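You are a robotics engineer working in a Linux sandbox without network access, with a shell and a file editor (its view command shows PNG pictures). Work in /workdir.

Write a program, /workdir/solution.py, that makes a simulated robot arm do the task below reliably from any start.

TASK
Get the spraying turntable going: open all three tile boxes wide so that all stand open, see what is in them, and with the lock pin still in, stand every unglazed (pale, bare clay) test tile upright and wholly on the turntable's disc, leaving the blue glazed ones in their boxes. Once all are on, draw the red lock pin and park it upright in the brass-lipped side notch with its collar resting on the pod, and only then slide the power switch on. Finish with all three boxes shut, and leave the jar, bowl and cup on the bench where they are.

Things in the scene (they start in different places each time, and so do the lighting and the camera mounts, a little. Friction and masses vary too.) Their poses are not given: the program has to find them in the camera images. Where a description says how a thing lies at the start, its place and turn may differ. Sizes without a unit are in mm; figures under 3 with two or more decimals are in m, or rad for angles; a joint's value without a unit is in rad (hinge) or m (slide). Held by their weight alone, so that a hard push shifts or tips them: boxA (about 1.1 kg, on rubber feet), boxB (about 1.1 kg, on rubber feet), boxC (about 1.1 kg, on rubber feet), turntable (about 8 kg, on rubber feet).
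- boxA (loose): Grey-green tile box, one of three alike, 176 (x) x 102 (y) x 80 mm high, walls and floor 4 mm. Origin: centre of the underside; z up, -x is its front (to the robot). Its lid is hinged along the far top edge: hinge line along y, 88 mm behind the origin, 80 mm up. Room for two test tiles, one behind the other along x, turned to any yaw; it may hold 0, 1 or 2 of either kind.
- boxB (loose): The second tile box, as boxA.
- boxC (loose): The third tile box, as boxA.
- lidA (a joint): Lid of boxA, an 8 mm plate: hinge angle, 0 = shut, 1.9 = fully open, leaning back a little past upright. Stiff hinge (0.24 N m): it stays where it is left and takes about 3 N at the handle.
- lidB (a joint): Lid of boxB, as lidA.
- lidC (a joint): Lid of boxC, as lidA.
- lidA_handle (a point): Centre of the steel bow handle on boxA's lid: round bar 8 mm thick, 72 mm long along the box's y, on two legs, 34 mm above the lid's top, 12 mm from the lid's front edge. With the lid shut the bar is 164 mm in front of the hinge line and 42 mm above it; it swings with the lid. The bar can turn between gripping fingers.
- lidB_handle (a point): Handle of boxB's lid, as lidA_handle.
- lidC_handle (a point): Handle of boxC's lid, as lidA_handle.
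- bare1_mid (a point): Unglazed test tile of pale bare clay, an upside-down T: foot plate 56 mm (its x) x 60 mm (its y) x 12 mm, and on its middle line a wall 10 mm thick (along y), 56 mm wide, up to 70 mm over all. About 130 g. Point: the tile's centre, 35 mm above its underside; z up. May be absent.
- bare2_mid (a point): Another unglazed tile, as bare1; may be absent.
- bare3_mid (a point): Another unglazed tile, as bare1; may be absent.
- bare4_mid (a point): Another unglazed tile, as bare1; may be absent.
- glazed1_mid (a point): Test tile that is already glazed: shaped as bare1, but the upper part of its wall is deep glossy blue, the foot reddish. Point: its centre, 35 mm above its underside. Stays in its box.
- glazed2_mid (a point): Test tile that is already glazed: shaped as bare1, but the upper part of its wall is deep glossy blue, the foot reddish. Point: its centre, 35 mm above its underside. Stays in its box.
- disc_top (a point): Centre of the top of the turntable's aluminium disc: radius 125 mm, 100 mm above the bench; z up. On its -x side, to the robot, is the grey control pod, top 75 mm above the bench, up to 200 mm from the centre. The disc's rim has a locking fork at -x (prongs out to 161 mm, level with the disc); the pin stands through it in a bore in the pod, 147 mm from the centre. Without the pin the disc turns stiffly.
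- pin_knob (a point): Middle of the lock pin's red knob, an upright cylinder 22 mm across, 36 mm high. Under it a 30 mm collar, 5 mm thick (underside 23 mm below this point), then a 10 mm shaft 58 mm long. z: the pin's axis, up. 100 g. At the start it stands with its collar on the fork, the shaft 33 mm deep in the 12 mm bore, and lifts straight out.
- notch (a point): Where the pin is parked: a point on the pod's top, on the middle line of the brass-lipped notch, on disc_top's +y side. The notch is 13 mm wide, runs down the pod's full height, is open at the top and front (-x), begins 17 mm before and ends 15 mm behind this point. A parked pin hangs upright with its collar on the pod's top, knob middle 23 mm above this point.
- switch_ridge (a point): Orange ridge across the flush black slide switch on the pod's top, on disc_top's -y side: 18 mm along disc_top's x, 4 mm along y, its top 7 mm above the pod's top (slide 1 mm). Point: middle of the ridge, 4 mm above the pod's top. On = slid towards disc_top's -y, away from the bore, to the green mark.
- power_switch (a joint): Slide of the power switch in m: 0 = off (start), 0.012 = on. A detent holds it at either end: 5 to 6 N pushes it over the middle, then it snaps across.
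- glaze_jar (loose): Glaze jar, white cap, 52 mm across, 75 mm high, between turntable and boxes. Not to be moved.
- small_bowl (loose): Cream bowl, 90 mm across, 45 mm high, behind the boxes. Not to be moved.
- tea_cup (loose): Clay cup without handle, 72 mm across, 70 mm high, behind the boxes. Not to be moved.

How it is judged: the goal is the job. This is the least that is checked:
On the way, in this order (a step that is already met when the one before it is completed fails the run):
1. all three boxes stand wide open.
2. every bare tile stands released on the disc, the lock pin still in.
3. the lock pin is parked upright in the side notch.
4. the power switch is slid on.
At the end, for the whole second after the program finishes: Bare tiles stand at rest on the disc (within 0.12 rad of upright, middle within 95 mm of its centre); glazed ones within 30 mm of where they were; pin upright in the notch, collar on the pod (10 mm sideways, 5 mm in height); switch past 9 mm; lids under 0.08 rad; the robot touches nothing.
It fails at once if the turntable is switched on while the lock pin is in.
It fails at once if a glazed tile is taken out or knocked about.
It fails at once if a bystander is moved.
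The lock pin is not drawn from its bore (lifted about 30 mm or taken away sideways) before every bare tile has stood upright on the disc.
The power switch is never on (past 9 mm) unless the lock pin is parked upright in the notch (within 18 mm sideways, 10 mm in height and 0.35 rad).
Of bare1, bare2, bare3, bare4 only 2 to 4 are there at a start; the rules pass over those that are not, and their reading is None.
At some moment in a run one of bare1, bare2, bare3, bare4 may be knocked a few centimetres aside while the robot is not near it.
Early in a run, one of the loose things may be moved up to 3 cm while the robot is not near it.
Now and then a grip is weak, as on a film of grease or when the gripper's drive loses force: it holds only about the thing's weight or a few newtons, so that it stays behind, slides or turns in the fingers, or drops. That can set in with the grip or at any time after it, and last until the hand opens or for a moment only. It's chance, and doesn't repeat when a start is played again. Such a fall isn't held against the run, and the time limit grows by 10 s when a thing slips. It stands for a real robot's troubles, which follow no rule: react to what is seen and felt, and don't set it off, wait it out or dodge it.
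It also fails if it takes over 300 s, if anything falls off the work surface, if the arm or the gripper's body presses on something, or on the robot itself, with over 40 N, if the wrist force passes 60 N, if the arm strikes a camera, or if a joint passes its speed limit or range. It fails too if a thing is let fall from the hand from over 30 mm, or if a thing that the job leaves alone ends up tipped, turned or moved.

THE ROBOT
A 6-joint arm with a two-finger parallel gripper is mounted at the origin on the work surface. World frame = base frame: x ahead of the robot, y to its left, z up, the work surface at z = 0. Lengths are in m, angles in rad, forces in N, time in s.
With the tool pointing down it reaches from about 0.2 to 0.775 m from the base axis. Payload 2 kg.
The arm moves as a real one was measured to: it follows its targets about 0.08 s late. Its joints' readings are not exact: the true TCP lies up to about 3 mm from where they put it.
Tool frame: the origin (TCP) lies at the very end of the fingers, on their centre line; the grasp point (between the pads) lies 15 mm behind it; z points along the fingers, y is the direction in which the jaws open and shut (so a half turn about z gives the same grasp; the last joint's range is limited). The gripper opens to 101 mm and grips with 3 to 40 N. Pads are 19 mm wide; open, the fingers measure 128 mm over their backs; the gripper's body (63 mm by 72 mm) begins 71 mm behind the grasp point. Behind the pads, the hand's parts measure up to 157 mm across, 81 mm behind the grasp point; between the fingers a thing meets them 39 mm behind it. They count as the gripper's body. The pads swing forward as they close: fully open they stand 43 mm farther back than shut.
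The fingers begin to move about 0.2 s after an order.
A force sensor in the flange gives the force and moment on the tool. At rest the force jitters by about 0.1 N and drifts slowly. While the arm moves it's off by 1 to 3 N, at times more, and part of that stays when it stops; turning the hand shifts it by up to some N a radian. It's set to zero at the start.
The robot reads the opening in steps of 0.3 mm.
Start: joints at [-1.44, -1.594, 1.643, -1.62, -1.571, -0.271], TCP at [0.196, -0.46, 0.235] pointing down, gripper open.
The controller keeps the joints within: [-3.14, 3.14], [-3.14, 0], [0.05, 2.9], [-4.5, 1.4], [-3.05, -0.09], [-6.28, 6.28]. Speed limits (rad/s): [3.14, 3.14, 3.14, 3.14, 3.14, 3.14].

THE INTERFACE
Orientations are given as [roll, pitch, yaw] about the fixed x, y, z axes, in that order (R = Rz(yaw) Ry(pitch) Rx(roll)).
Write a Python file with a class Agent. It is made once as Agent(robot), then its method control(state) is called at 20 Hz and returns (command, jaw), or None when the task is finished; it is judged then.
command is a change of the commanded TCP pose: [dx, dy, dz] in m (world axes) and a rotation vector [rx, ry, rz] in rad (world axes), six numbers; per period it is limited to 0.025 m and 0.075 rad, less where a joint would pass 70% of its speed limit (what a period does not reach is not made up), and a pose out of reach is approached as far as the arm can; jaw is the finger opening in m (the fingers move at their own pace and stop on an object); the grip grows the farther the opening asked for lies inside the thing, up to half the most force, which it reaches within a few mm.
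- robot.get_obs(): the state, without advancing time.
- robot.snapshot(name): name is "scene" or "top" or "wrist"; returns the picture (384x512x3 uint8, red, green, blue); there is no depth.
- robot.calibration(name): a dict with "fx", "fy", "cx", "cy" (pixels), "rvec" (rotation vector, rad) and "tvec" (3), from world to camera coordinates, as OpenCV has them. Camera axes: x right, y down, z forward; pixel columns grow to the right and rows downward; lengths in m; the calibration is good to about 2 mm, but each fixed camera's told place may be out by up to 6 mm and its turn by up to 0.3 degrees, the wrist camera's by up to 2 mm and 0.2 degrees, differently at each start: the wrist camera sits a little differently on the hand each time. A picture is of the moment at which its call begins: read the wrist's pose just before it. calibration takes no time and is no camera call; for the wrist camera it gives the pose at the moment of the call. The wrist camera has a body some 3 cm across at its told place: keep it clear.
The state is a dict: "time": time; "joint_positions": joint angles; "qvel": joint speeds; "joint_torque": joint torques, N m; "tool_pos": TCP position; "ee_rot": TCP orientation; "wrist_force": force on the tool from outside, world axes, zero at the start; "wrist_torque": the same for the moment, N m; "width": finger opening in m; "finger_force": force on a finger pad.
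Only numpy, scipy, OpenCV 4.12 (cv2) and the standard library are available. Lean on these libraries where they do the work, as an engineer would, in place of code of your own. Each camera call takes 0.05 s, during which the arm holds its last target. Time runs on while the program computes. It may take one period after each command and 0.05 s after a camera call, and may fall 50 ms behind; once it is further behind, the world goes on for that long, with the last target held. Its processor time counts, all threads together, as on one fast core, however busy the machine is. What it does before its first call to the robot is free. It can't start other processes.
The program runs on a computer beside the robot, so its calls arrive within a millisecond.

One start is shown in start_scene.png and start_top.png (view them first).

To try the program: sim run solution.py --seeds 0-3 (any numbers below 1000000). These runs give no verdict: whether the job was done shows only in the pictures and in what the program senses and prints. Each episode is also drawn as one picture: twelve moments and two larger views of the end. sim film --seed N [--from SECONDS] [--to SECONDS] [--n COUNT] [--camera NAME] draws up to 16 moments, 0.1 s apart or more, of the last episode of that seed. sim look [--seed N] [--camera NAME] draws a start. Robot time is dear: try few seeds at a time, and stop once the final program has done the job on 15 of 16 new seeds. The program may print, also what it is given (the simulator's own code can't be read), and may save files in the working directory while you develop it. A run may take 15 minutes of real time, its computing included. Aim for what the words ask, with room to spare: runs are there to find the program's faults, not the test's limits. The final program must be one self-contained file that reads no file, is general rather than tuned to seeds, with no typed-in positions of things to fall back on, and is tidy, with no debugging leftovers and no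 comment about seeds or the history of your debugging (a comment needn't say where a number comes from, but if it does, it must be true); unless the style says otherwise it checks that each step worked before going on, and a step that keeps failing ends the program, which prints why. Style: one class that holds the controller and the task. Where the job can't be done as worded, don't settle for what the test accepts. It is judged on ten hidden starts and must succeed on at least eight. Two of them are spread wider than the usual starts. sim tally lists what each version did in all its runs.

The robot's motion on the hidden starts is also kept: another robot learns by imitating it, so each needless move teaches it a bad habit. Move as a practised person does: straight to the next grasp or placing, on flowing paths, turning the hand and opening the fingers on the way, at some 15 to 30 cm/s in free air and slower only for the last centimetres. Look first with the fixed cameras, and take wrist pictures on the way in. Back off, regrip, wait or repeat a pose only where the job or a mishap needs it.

View /workdir/start_scene.png

View /workdir/start_top.png

```bash
cd /workdir; ls -la; sim --help; nproc; python3 -c "import cv2,scipy,numpy;print(cv2.__version__,scipy.__version__,numpy.__version__)"; python3 --version
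```

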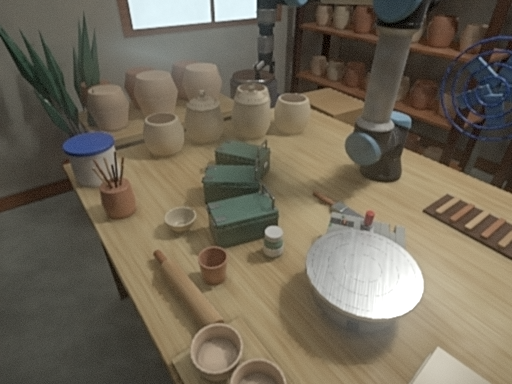

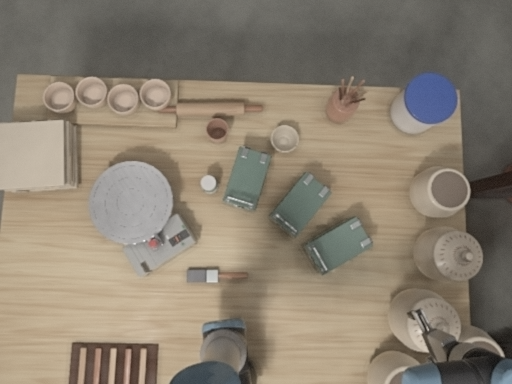

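```text
total 536
drwxr-xr-x  3 agent agent   4096 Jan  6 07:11 .
drwxr-xr-x 23 root  root    4096 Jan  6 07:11 ..
drwxr-xr-x  2 agent agent   4096 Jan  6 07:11 pics
-rw-r--r--  1 agent agent 292540 Jan  1  1970 start_scene.png
-rw-r--r--  1 agent agent 241517 Jan  1  1970 start_top.png
usage: sim [-h] {run,look,film,tally} ...

positional arguments:
  {run,look,film,tally}

options:
  -h, --help            show this help message and exit
4
4.12.0 1.16.1 2.3.5
Python 3.13.15
```

```bash
cd /workdir; for c in run look film tally; do sim $c --help; done; ls pics; sim tally
```

```text
usage: sim run [-h] [--seeds SEEDS] [--film] program

positional arguments:
  program

options:
  -h, --help     show this help message and exit
  --seeds SEEDS
  --film
usage: sim look [-h] [--seed SEED] [--camera CAMERA]

options:
  -h, --help       show this help message and exit
  --seed SEED
  --camera CAMERA
usage: sim film [-h] [--seed SEED] [--from START] [--to STOP] [--n N]
                [--camera CAMERA]

options:
  -h, --help       show this help message and exit
  --seed SEED
  --from START
  --to STOP
  --n N
  --camera CAMERA
usage: sim tally [-h] [program]

positional arguments:
  program

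options:
  -h, --help  show this help message and exit
no runs yet
```

```bash
cd /workdir; for s in 0 1 2 3; do sim look --seed $s; done; sim look --seed 0 --camera wrist; ls -la pics
```

```text
picture: /workdir/pics/look_1.png
picture: /workdir/pics/look_2.png
picture: /workdir/pics/look_3.png
picture: /workdir/pics/look_4.png
picture: /workdir/pics/look_5.png
total 1468
drwxr-xr-x 2 agent agent   4096 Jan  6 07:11 .
drwxr-xr-x 3 agent agent   4096 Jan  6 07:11 ..
-rw-r--r-- 1 agent agent 296287 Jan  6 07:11 look_1.png
-rw-r--r-- 1 agent agent 304538 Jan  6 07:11 look_2.png
-rw-r--r-- 1 agent agent 295040 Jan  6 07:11 look_3.png
-rw-r--r-- 1 agent agent 295812 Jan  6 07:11 look_4.png
-rw-r--r-- 1 agent agent 289834 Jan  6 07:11 look_5.png
```

```bash
cd /workdir; python3 -c "
import cv2,numpy as np
im=[cv2.imread(f'pics/look_{i}.png') for i in range(1,6)]
print([i.shape for i in im])
cv2.imwrite('m.png',np.vstack([np.hstack(im[:3]),np.hstack(im[3:]+[im[0]*0])]))"
```

View /workdir/m.png

```text
[(384, 512, 3), (384, 512, 3), (384, 512, 3), (384, 512, 3), (384, 512, 3)]
```

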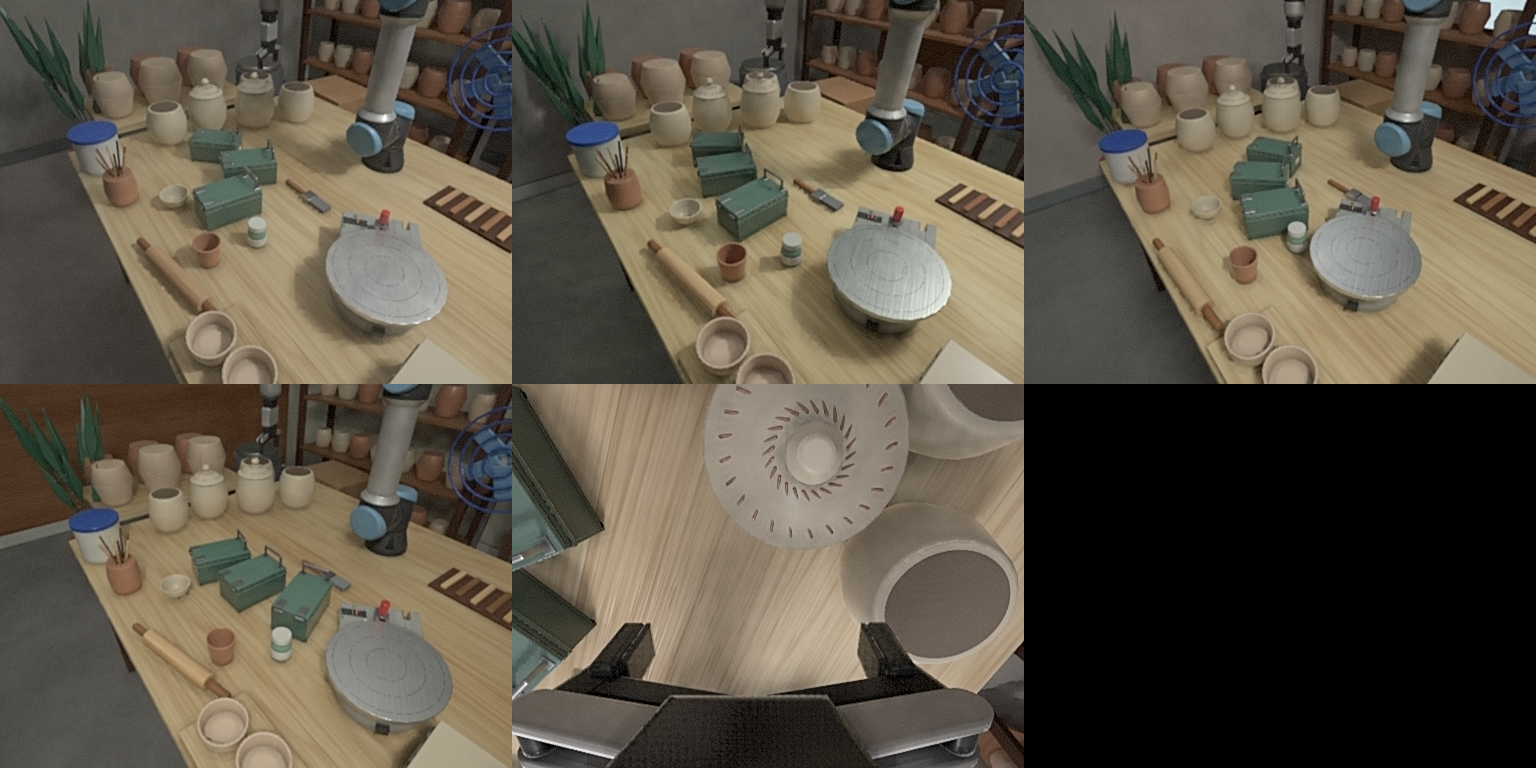

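```bash
cd /workdir; mkdir -p d; for s in 0 1 2 3 4 5 6 7 8 9 10 11; do f=$(sim look --seed $s --camera top | cut -d' ' -f2); cp $f d/top_$s.png; done; python3 -c "
import cv2,numpy as np
im=[cv2.imread(f'd/top_{i}.png') for i in range(12)]
cv2.imwrite('m.png',np.vstack([np.hstack(im[i:i+4]) for i in (0,4,8)]))"
cat > probe0.py <<'E'
import numpy as np, pickle
class Agent:
    def __init__(s,r):
        s.r=r
    def control(s,st):
        print(st)
        o={}
        for n in ('scene','top','wrist'):
            c=s.r.calibration(n); print(n,c); o[n]=(c,s.r.snapshot(n))
        o['st']=st
        pickle.dump(o,open('d/p0.pkl','wb'))
        return None
E
sim run probe0.py --seeds 0
```

View /workdir/m.png

```text
seed 0: ran (1.45 s)
  peaks (forces smoothed over 0.04 s; joint_speed as a share of its limit): {'wrist_N': 0.02, 'joint_speed': 0.0}
  printed:
    {'time': 0.0, 'joint_positions': array([-1.4403  , -1.5939  ,  1.6434  , -1.6203  , -1.5708  , -0.271308]), 'qvel': array([ 0.00111709, -0.00026456, -0.0009168 , -0.00116743, -0.00046651,
            0.00017939]), 'joint_torque': array([ 3.56053059e-02, -2.15452933e+01, -2.25007480e+01, -2.44078277e+00,
           -6.05550470e-03,  1.72119932e-02]), 'tool_pos': array([ 0.19554164, -0.46017041,  0.23499387]), 'ee_rot': array([ 3.14158813e+00, -2.55445470e-06, -1.16899200e+00]), 'wrist_force': array([0., 0., 0.]), 'wrist_torque': array([-8.06386705e-05, -1.13461186e-03,  6.86338511e-04]), 'finger_force': 0.0, 'width': 0.10082}
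    scene {'fx': 333.6943271209115, 'fy': 333.6943271209115, 'cx': 255.66541311554008, 'cy': 189.92989938311268, 'rvec': array([ 0.77809531,  2.46720623, -1.22696143]), 'tvec': array([ 0.46676118, -0.0987411 ,  1.25297863])}
    top {'fx': 381.61898379543834, 'fy': 381.61898379543834, 'cx': 255.14018598116863, 'cy': 189.8100136752509, 'rvec': array([ 2.14319321, -2.15867053,  0.15133229]), 'tvec': array([-0.0471144 ,  0.57051195,  1.16043563])}
    wrist {'fx': 310.867737912849, 'fy': 310.867737912849, 'cx': 259.5848029357451, 'cy': 190.13646634224656, 'rvec': array([-0.60006039,  2.94598184,  0.59019706]), 'tvec': array([-0.0090719 ,  0.38544085,  0.60438479])}
1 run
```

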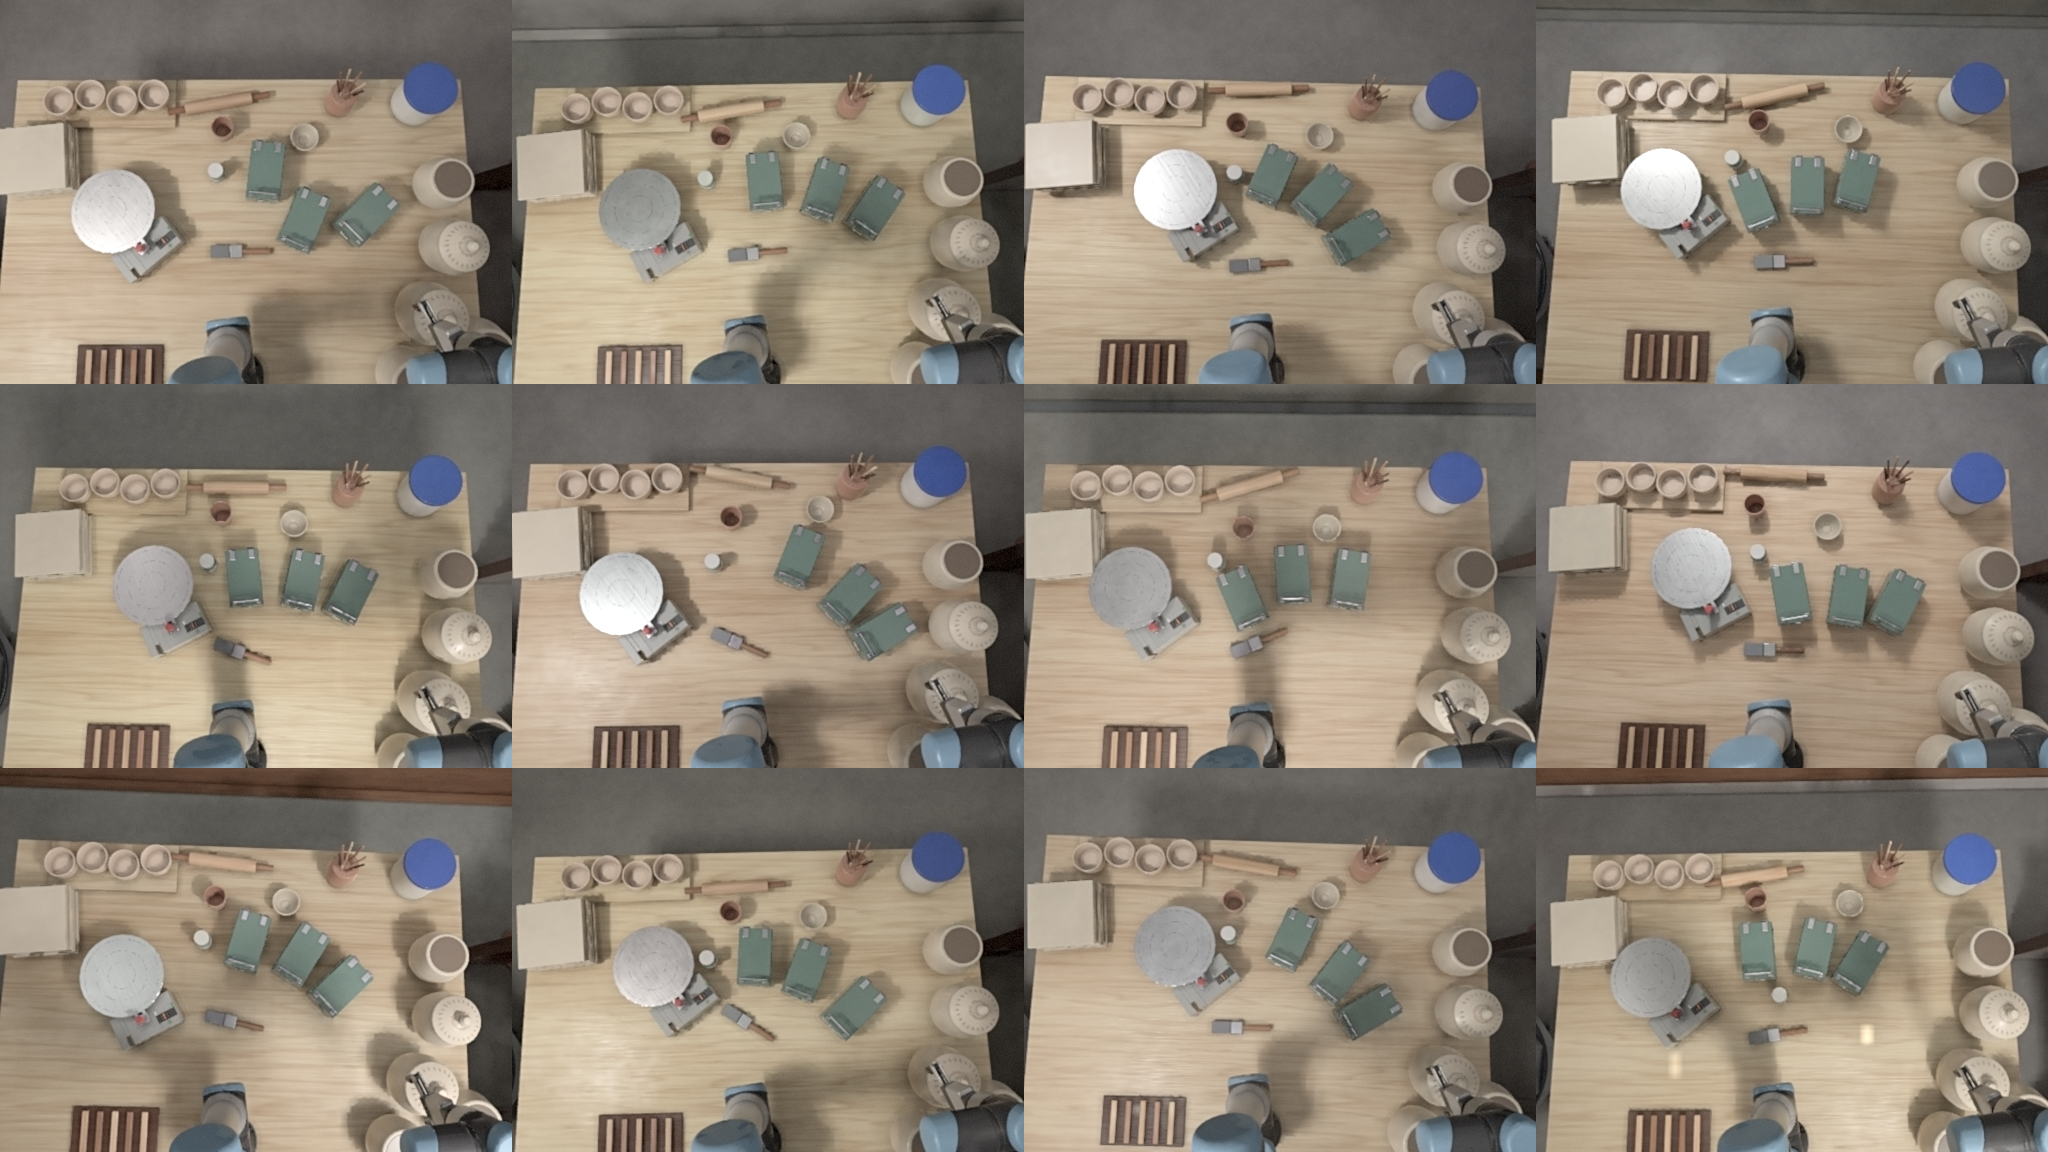

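```bash
cd /workdir; cat > k.py <<'E'
import pickle,numpy as np,cv2
from scipy.spatial.transform import Rotation as Ro
np.set_printoptions(precision=4,suppress=True)
o=pickle.load(open('d/p0.pkl','rb'));st=o['st']
Rt=Ro.from_euler('xyz',st['ee_rot']).as_matrix();pt=st['tool_pos']
for n in('scene','top','wrist'):
    c=o[n][0];R=cv2.Rodrigues(c['rvec'])[0];C=-R.T@c['tvec'];print(n,C,'\n',R.T)
print('in tool',Rt.T@(C-pt),'\n',Rt.T@R.T)
def fk(q,d=(0.1625,0,0,0.1333,0.0997,0.0996),a=(0,-.425,-.3922,0,0,0)):
    al=(np.pi/2,0,0,np.pi/2,-np.pi/2,0);T=np.eye(4)
    for i in range(6):
        c,s=np.cos(q[i]),np.sin(q[i]);ca,sa=np.cos(al[i]),np.sin(al[i])
        T=T@np.array([[c,-s*ca,s*sa,a[i]*c],[s,c*ca,-c*sa,a[i]*s],[0,sa,ca,d[i]],[0,0,0,1]])
    return T
print(fk(st['joint_positions']));print(Rt,pt)
print(fk(st['joint_positions'],(.089159,0,0,.10915,.09465,.0823),(0,-.425,-.39225,0,0,0)))
im=o['top'][1][:,:,::-1]
cv2.imwrite('m.png',cv2.resize(im[120:300,60:410],None,fx=4,fy=4,interpolation=cv2.INTER_CUBIC))
E
python3 k.py
```

View /workdir/m.png

```text
scene [0.9978 0.5935 0.6706] 
 [[-0.8166  0.3416 -0.4652]
 [ 0.5771  0.4949 -0.6496]
 [ 0.0084 -0.799  -0.6013]]
top [ 0.405  -0.0478  1.228 ] 
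 [[-0.0073 -0.9905  0.1377]
 [-1.      0.007  -0.0029]
 [ 0.0019 -0.1377 -0.9905]]
wrist [ 0.2215 -0.5453  0.4093] 
 [[-0.9204 -0.3611 -0.15  ]
 [-0.391   0.8493  0.3547]
 [-0.0007  0.3851 -0.9229]]
in tool [ 0.0885  0.0094 -0.1743] 
 [[-0.0001 -0.9229 -0.3851]
 [ 1.      0.0002 -0.0006]
 [ 0.0007 -0.3851  0.9229]]
[[ 0.9204  0.3911  0.     -0.1948]
 [ 0.3911 -0.9204  0.      0.4602]
 [ 0.     -0.     -1.      0.4684]
 [ 0.      0.      0.      1.    ]]
[[ 0.3911 -0.9204 -0.    ]
 [-0.9204 -0.3911 -0.    ]
 [ 0.      0.     -1.    ]] [ 0.1955 -0.4602  0.235 ]
[[ 0.9204  0.3911  0.     -0.1702]
 [ 0.3911 -0.9204  0.      0.4583]
 [ 0.     -0.     -1.      0.4123]
 [ 0.      0.      0.      1.    ]]
```

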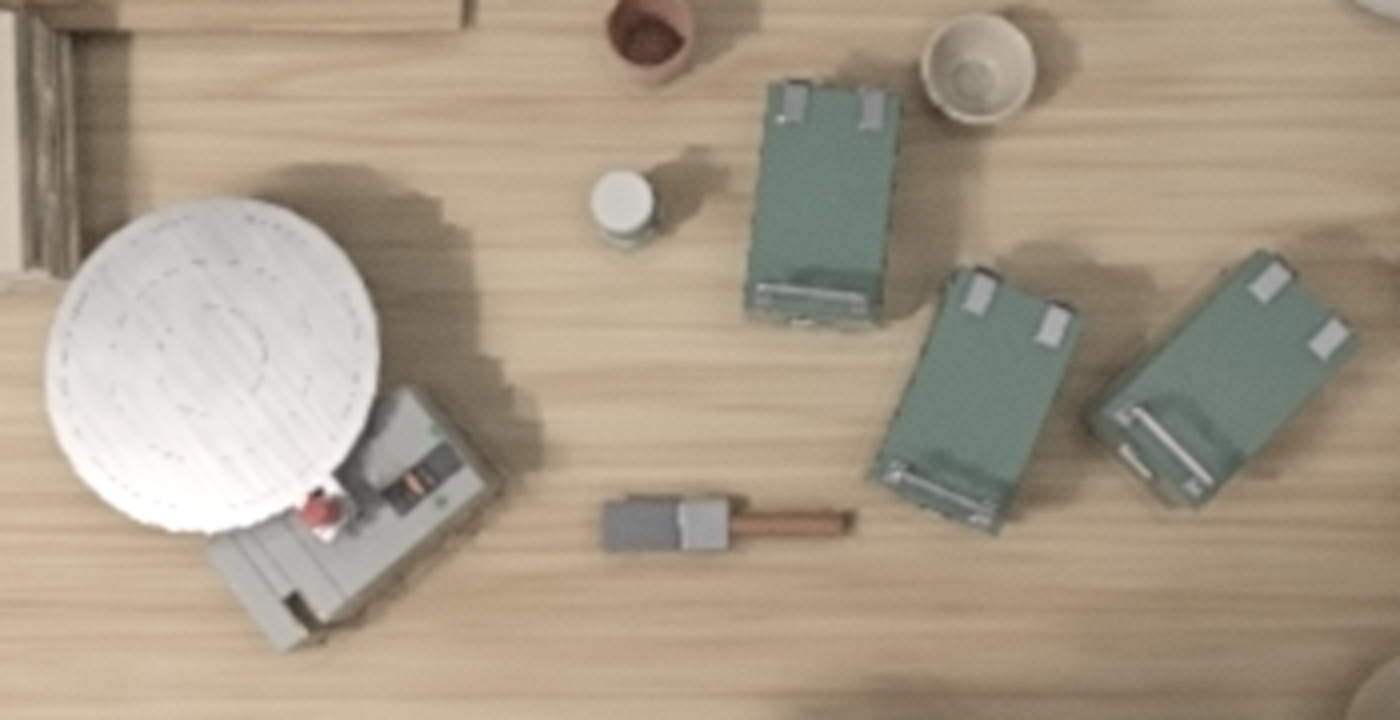

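```bash
cd /workdir; mkdir -p d/st; cat > probe0.py <<'E'
import numpy as np, pickle
class Agent:
    def __init__(s,r):
        s.r=r
    def control(s,st):
        o={}
        for n in ('scene','top','wrist'):
            c=s.r.calibration(n); o[n]=(c,s.r.snapshot(n))
        o['st']=st
        k=int(o['top'][0]['fx']*1e6)%1000000
        print('key',k)
        pickle.dump(o,open(f'd/st/{k}.pkl','wb'))
        return None
E
time sim run probe0.py --seeds 0-11 > o.txt; grep -E "seed|key" o.txt | paste - - | awk '{gsub(":","",$2); print $2,$NF}' | while read s k; do mv d/st/$k.pkl d/st/s$s.pkl; done; ls d/st; head -8 o.txt
```

```text
s0.pkl
seed 0: ran (1.45 s)
  peaks (forces smoothed over 0.04 s; joint_speed as a share of its limit): {'wrist_N': 0.02, 'joint_speed': 0.0}
  printed:
    key 618983
seed 1: ran (1.45 s)
  peaks (forces smoothed over 0.04 s; joint_speed as a share of its limit): {'wrist_N': 0.02, 'joint_speed': 0.0}
  printed:
    key 618983

real	0m9.566s
user	0m0.025s
sys	0m0.004s
mv: cannot stat 'd/st/618983.pkl': No such file or directory
mv: cannot stat 'd/st/618983.pkl': No such file or directory
mv: cannot stat 'd/st/618983.pkl': No such file or directory
mv: cannot stat 'd/st/618983.pkl': No such file or directory
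mv: cannot stat 'd/st/618983.pkl': No such file or directory
mv: cannot stat 'd/st/618983.pkl': No such file or directory
mv: cannot stat 'd/st/618983.pkl': No such file or directory
mv: cannot stat 'd/st/618983.pkl': No such file or directory
mv: cannot stat 'd/st/618983.pkl': No such file or directory
mv: cannot stat 'd/st/618983.pkl': No such file or directory
mv: cannot stat 'd/st/618983.pkl': No such file or directory
```

```bash
cd /workdir; sed -i "s/int(o\['top'\]\[0\]\['fx'\]\*1e6)%1000000/int(abs(o['top'][0]['tvec'][0])*1e9)%1000000/" probe0.py; sim run probe0.py --seeds 0-11 > o.txt; grep -E "^seed|key" o.txt | paste - - | awk '{gsub(":","",$2); print $2,$NF}' | while read s k; do mv d/st/$k.pkl d/st/s$s.pkl; done; ls d/st
cat > k.py <<'E'
import pickle,numpy as np,cv2
from scipy.spatial.transform import Rotation as Ro
np.set_printoptions(precision=4,suppress=True)
ims=[]
for s in range(12):
    o=pickle.load(open(f'd/st/s{s}.pkl','rb'));st=o['st']
    Rt=Ro.from_euler('xyz',st['ee_rot']).as_matrix();pt=st['tool_pos']
    c=o['wrist'][0];R=cv2.Rodrigues(c['rvec'])[0];C=-R.T@c['tvec']
    print(s,Rt.T@(C-pt),Ro.from_matrix(Rt.T@R.T).as_euler('xyz',degrees=True))
    c=o['top'][0];R=cv2.Rodrigues(c['rvec'])[0];C=-R.T@c['tvec']
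    # rectify at z=.088
    xs,ys=np.meshgrid(np.arange(.85,.0,-.002),np.arange(.65,-.65,-.002),indexing='ij')
    P=np.stack([xs,ys,xs*0+.088],-1)@R.T+c['tvec']
    im=cv2.remap(o['top'][1],(P[...,0]/P[...,2]*c['fx']+c['cx']).astype('f4'),(P[...,1]/P[...,2]*c['fy']+c['cy']).astype('f4'),cv2.INTER_LINEAR)
    f=im.astype(float);g=(f[...,1]-f[...,0])/(f.sum(-1)/3+10)
    ims.append(np.clip(g*500+128,0,255).astype('u1'))
cv2.imwrite('m.png',np.vstack([np.hstack(ims[i:i+3]) for i in (0,3,6,9)]))
E
python3 k.py
```

View /workdir/m.png

```text
s0.pkl
s1.pkl
s10.pkl
s11.pkl
s2.pkl
s3.pkl
s4.pkl
s5.pkl
s6.pkl
s7.pkl
s8.pkl
s9.pkl
0 [ 0.0885  0.0094 -0.1743] [-22.6496  -0.0386  90.0035]
1 [ 0.0885  0.0094 -0.1743] [-22.6496  -0.0386  90.0028]
2 [ 0.0885  0.0094 -0.1743] [-22.6496  -0.0386  90.0028]
3 [ 0.0885  0.0094 -0.1743] [-22.6496  -0.0386  90.0028]
4 [ 0.0885  0.0094 -0.1743] [-22.6496  -0.0386  90.0028]
5 [ 0.0885  0.0094 -0.1743] [-22.6496  -0.0386  90.0035]
6 [ 0.0885  0.0094 -0.1743] [-22.6496  -0.0386  90.0028]
7 [ 0.0885  0.0094 -0.1743] [-22.6496  -0.0386  90.0035]
8 [ 0.0885  0.0094 -0.1743] [-22.6496  -0.0386  90.0028]
9 [ 0.0885  0.0094 -0.1743] [-22.6496  -0.0386  90.0028]
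10 [ 0.0885  0.0094 -0.1743] [-22.6496  -0.0386  90.0028]
11 [ 0.0885  0.0094 -0.1743] [-22.6496  -0.0386  90.0028]
```

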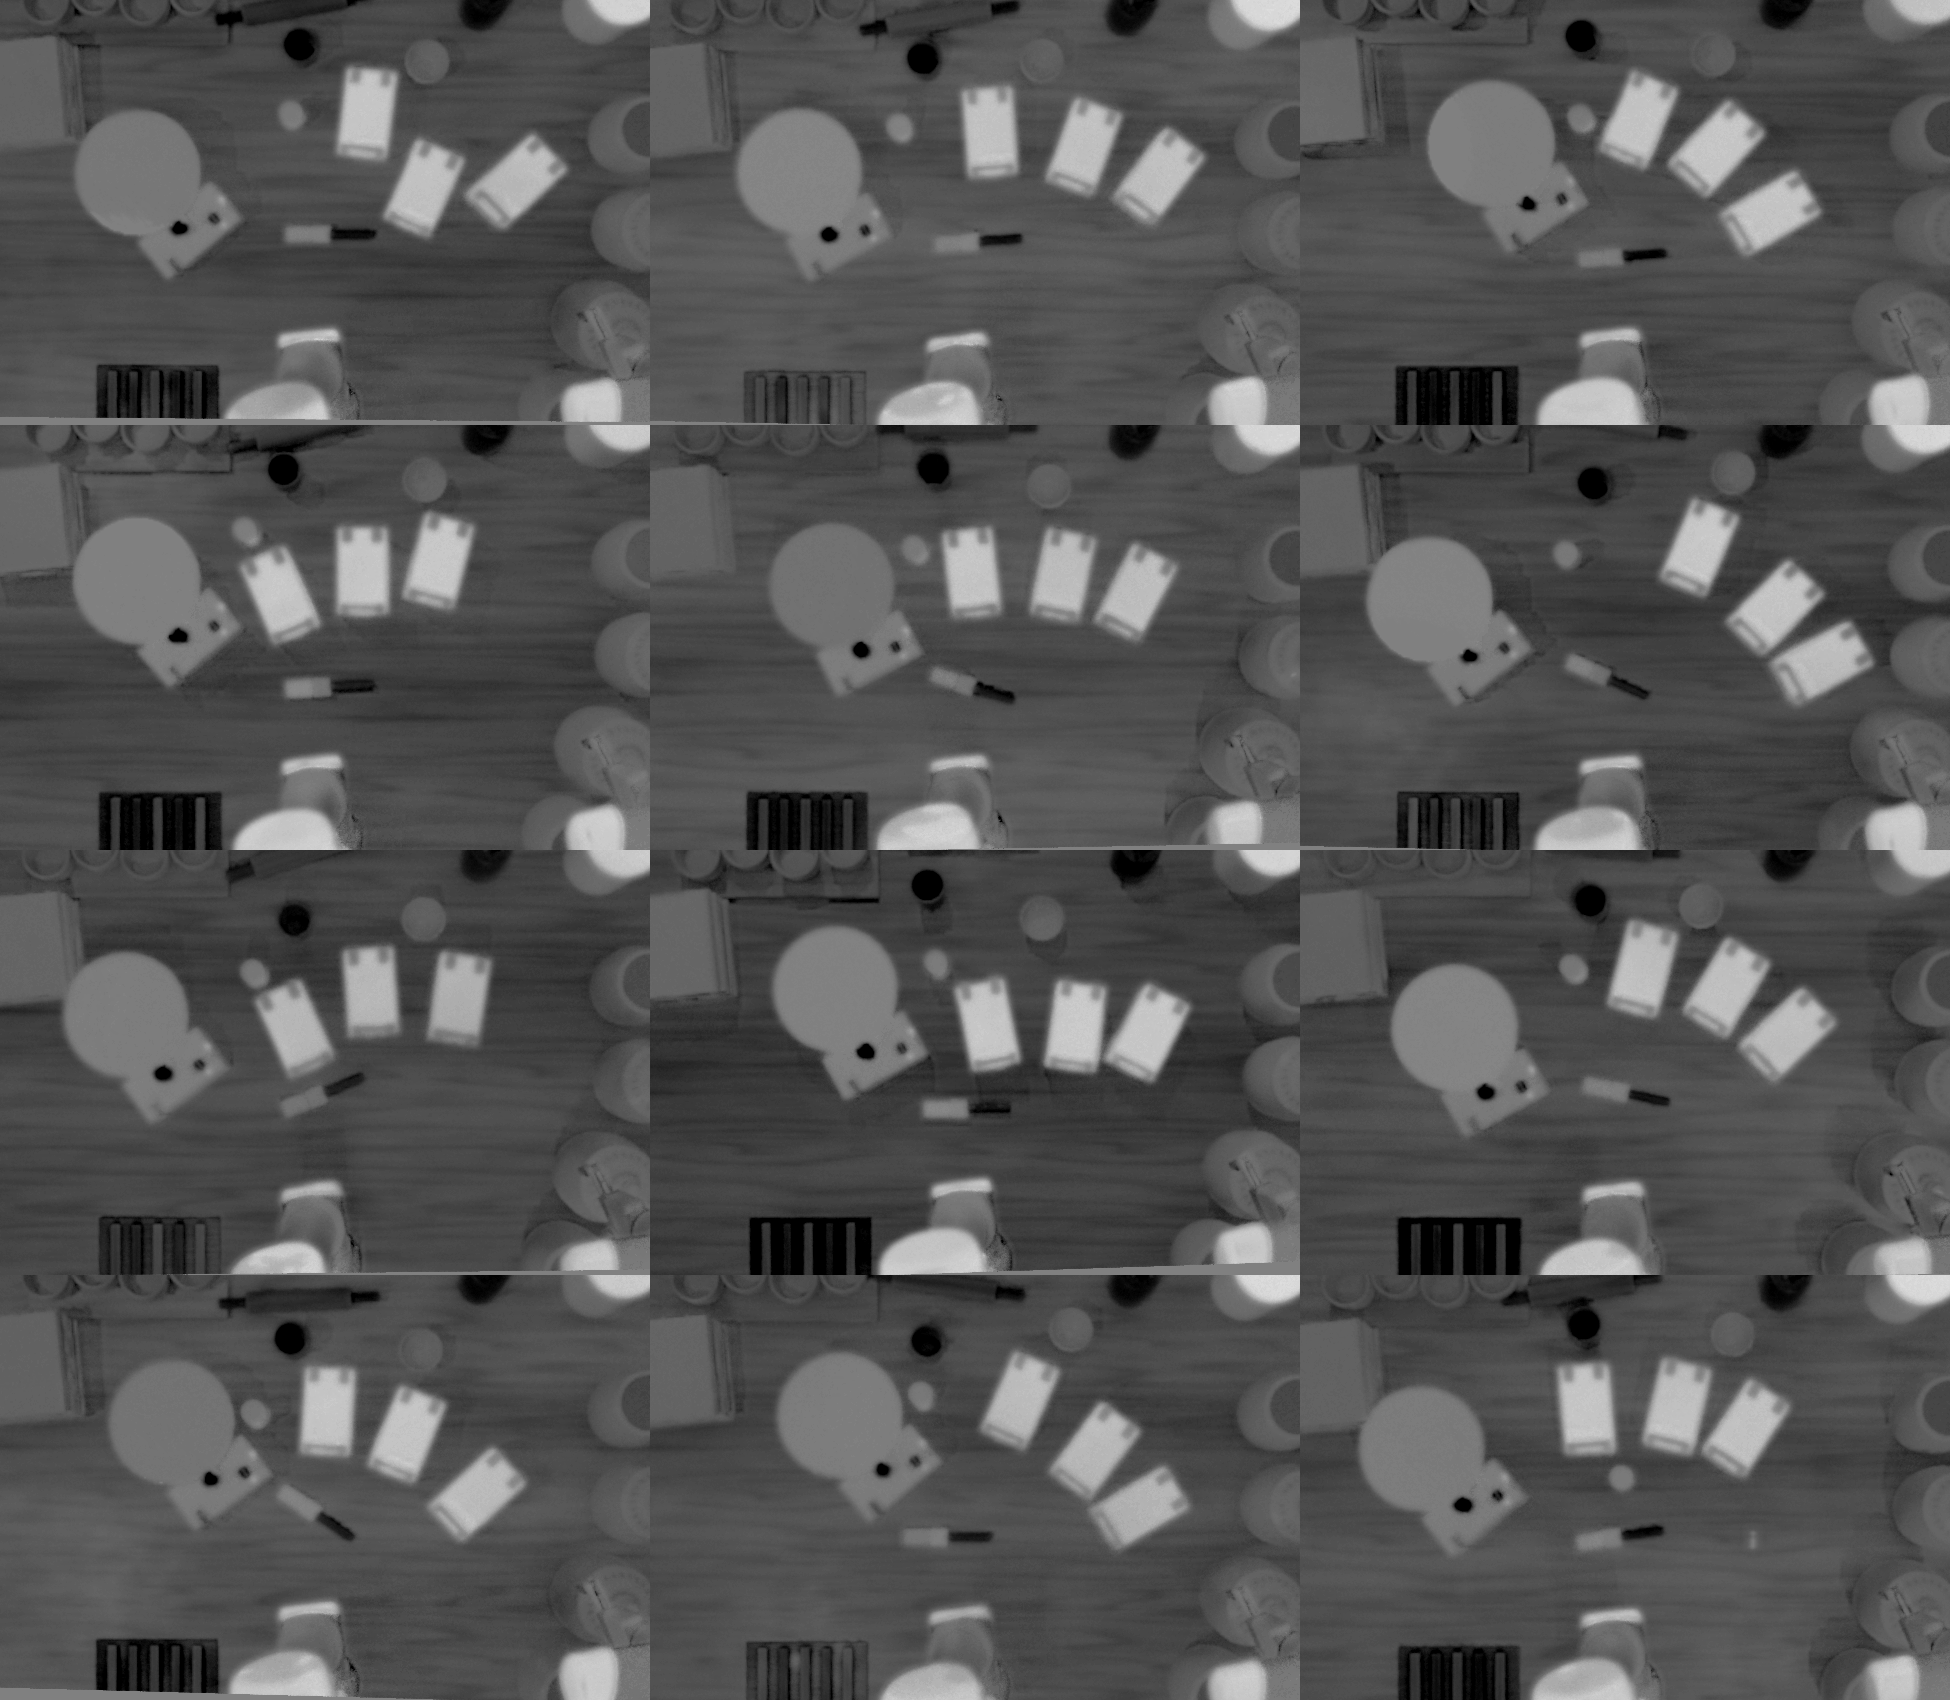

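```bash
cd /workdir; cat > core.py <<'E'
import numpy as np, cv2, pickle, time
from collections import deque
from scipy.spatial.transform import Rotation
DT=0.05
class Base:
    def __init__(self, robot):
        self.robot=robot; self.state=robot.get_obs()
        self.cmd=np.r_[self.state['tool_pos'],self.state['ee_rot'][2],0,0]
        self.vel=np.zeros(6); self.queue=deque(); self.jaw=0.101
        self.task=self.run(); self.log=[]; self.pics=[]
    def control(self,state):
        self.state=state
        self.log.append(dict(state,cmd=self.cmd.copy(),jaw=self.jaw))
        try: next(self.task)
        except StopIteration:
            pickle.dump((self.log,self.pics),open(f'd/{self.NAME}_{int(abs(self.robot.calibration("top")["tvec"][0])*1e9)%1000000}.pkl','wb')); return None
        goal=self.queue.popleft() if self.queue else self.cmd
        step=np.r_[goal[:3]-self.cmd[:3],Rotation.from_matrix(self.rot(goal)@self.rot(self.cmd).T).as_rotvec()]
        self.vel=(goal-self.cmd)/DT; self.cmd=goal
        return step,self.jaw
    @staticmethod
    def rot(p):
        c,s=np.cos(p[3]),np.sin(p[3])
        return np.array([[c,s,0],[s,-c,0],[0,0,-1]])@cv2.Rodrigues(np.array([p[4],p[5],0.]))[0]
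    def plan(self,*legs):
        W=np.array([1,1,1,.2,.2,.2])
        pts=[self.cmd]; sp=[]; bl=[0]
        v0=np.linalg.norm(self.vel*W)
        if v0>.02:
            lead=min(.12,.3*np.linalg.norm((legs[0][0]-self.cmd)*W)/v0)
            pts.append(self.cmd+self.vel*lead); sp.append(max(v0,legs[0][1])); bl.append(1)
        for p,v,b in legs: pts.append(np.array(p,float)); sp.append(v); bl.append(b)
        bl[-1]=0
        L=[max(np.linalg.norm((b-a)*W),1e-6) for a,b in zip(pts,pts[1:])]
        for i in range(1,len(pts)-1): bl[i]=min(bl[i],L[i-1]-bl[i-1],L[i]*(.9 if i==len(pts)-2 else .5))
        path=[pts[0][None]]; cap=[[sp[0]]]
        for i in range(len(L)):
            u=(pts[i+1]-pts[i])/L[i]; a=pts[i]+u*bl[i]; b=pts[i+1]-u*bl[i+1]
            n=int((L[i]-bl[i]-bl[i+1])/.001)+2
            path.append(np.linspace(a,b,n+1)[1:]); cap.append(np.full(n,sp[i]))
            if bl[i+1]>0:
                c=pts[i+1]+(pts[i+2]-pts[i+1])/L[i+1]*bl[i+1]; n=int(bl[i+1]/.0005)+2
                t=np.linspace(0,1,n+1)[1:,None]
                path.append((1-t)**2*b+2*t*(1-t)*pts[i+1]+t*t*c); cap.append(sp[i]+(sp[i+1]-sp[i])*t[:,0])
        self.schedule(np.vstack(path),np.concatenate(cap),v0)
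    def schedule(self,path,cap,v0=0,A=.8):
        W=np.array([1,1,1,.2,.2,.2])
        keep=np.r_[True,np.linalg.norm(np.diff(path,axis=0)*W,axis=1)>1e-7]; path=path[keep]; cap=cap[keep]
        if len(path)<3: self.queue=deque(path[-1:]); return
        d=np.diff(path,axis=0); ds=np.linalg.norm(d*W,axis=1); u=d*W/ds[:,None]
        v=ds/np.maximum(np.linalg.norm(d[:,:3],axis=1)/cap[1:],np.linalg.norm(d[:,3:],axis=1)/1.35)
        k=np.linalg.norm(np.diff(u,axis=0),axis=1)/(.5*(ds[1:]+ds[:-1]))
        v2=np.r_[v0**2,np.minimum(v[:-1]**2,np.maximum(1.0/(k+1e-6),.03**2)),0]
        s=2*A*np.r_[0,np.cumsum(ds)]
        v2=np.maximum(v2,v0**2-1.5*s); v2[-1]=0
        v2=np.minimum.accumulate(v2-s)+s
        v2=np.minimum.accumulate((v2+s)[::-1])[::-1]-s
        v=np.sqrt(np.maximum(v2,0)); t=np.r_[0,np.cumsum(2*ds/(v[1:]+v[:-1]+1e-9))]
        T=np.arange(1,int(np.ceil(t[-1]/DT))+1)*DT
        self.queue=deque(np.stack([np.interp(T,t,c) for c in path.T],1))
    def go(self,*legs):
        self.plan(*legs)
        while self.queue: yield
    def wait(self,t):
        for _ in range(round(t/DT)): yield
    def snap(self,n,tag=''):
        c=self.robot.calibration(n); st=self.robot.get_obs(); im=self.robot.snapshot(n)
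        self.pics.append((tag,n,c,im,st)); return c,im
    def coarse(self):
        c,im=self.snap('top'); R=cv2.Rodrigues(c['rvec'])[0]
        def rect(z):
            xs,ys=np.meshgrid(np.arange(.15,.75,.002),np.arange(-.55,.6,.002),indexing='ij')
            P=np.stack([xs,ys,xs*0+z],-1)@R.T+c['tvec']
            f=cv2.remap(im,(P[...,0]/P[...,2]*c['fx']+c['cx']).astype('f4'),(P[...,1]/P[...,2]*c['fy']+c['cy']).astype('f4'),cv2.INTER_LINEAR).astype('f4')
            return (f[...,1]-f[...,0])/(f.mean(-1)+10)
        g=rect(.088); g-=np.median(g)
        m=cv2.morphologyEx((g>.17).astype('u1'),cv2.MORPH_CLOSE,np.ones((3,3)))
        boxes=[]
        for ct in cv2.findContours(m,0,1)[0]:
            (u,v),(w,h),a=cv2.minAreaRect(ct)
            if 3500<w*h<6500:
                a=np.radians(a)+(0 if w>h else np.pi/2); yaw=np.arctan2(np.cos(a),np.sin(a))
                x,y=.15+v*.002,-.55+u*.002
                if x*np.cos(yaw)+y*np.sin(yaw)<0: yaw-=np.pi*np.sign(yaw)
                boxes.append(np.array([x,y,yaw]))
        boxes.sort(key=lambda b:b[1])
        g=rect(.13); g-=np.median(g); g=cv2.blur(g,(7,7)); g[:,:300]=0; g[200:]=0
        v,u=np.unravel_index(g.argmin(),g.shape); pin=np.array([.15+v*.002,-.55+u*.002])
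        g=rect(.1); g-=np.median(g); d=cv2.distanceTransform((g>.05).astype('u1'),2,5)
        v,u=np.unravel_index(d.argmax(),g.shape); disc=np.array([.15+v*.002,-.55+u*.002])
        print(boxes,pin,disc)
        return boxes,pin,disc
E
cat core.py - > probe1.py <<'E'
class Agent(Base):
    NAME='p1'
    def run(self):
        boxes,pin,disc=self.coarse(); self.snap('wrist','start'); self.jaw=.04
        yield
        for i,b in enumerate(boxes):
            u=np.array([np.cos(b[2]),np.sin(b[2])]); h=b[:2]-.076*u; yaw=b[2]-np.pi/2
            self.plan((np.r_[h,.25,yaw,0,0],.28,.04),(np.r_[h,.16,yaw,0,0],.15,0))
            while len(self.queue)>14: yield
            self.snap('wrist',f'box{i}m')
            while len(self.queue)>5: yield
            self.snap('wrist',f'box{i}m2')
            while self.queue: yield
            yield from self.wait(.4); self.snap('wrist',f'box{i}')
        a=np.arctan2(*(disc-pin)[::-1])
        yield from self.go((np.r_[pin,.27,a-np.pi,0,0],.28,0)); yield from self.wait(.4); self.snap('wrist','pinA')
        yield from self.go((np.r_[pin,.17,a-np.pi,0,0],.28,0)); yield from self.wait(.4); self.snap('wrist','pinB')
        yield from self.go((np.r_[pin,.22,a,0,0],.28,0)); yield from self.wait(.4); self.snap('wrist','pinC')
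        yield from self.go((np.r_[pin,.16,a,0,0],.28,0)); yield from self.wait(.4); self.snap('wrist','pinD')
        yield from self.go((np.r_[pin,.22,a,0,0],.28,.03),(np.r_[.62,.3,.26,-2.4+np.pi,0,0],.28,0))
        for w in (0,.02,.04,.07,.101):
            self.jaw=w; yield from self.wait(1.0); self.snap('wrist',f'w{w}'); self.snap('scene',f'w{w}')
E
sim run probe1.py --seeds 2; ls d
```

```text
seed 2: ran (22.15 s)
  peaks (forces smoothed over 0.04 s; joint_speed as a share of its limit): {'wrist_N': 1.88, 'joint_speed': 0.62}
  printed:
    [array([ 0.42888049, -0.29720798, -1.04058053]), array([ 0.55947192, -0.18762994, -0.75315128]), array([ 0.61791382, -0.02953455, -0.4048918 ])] [0.44  0.186] [0.562 0.266]
seed 2 drawn, picture: /workdir/pics/film_26_2.png
1 run
p0.pkl
p1_731323.pkl
st
top_0.png
top_1.png
top_10.png
top_11.png
top_2.png
top_3.png
top_4.png
top_5.png
top_6.png
top_7.png
top_8.png
top_9.png
```

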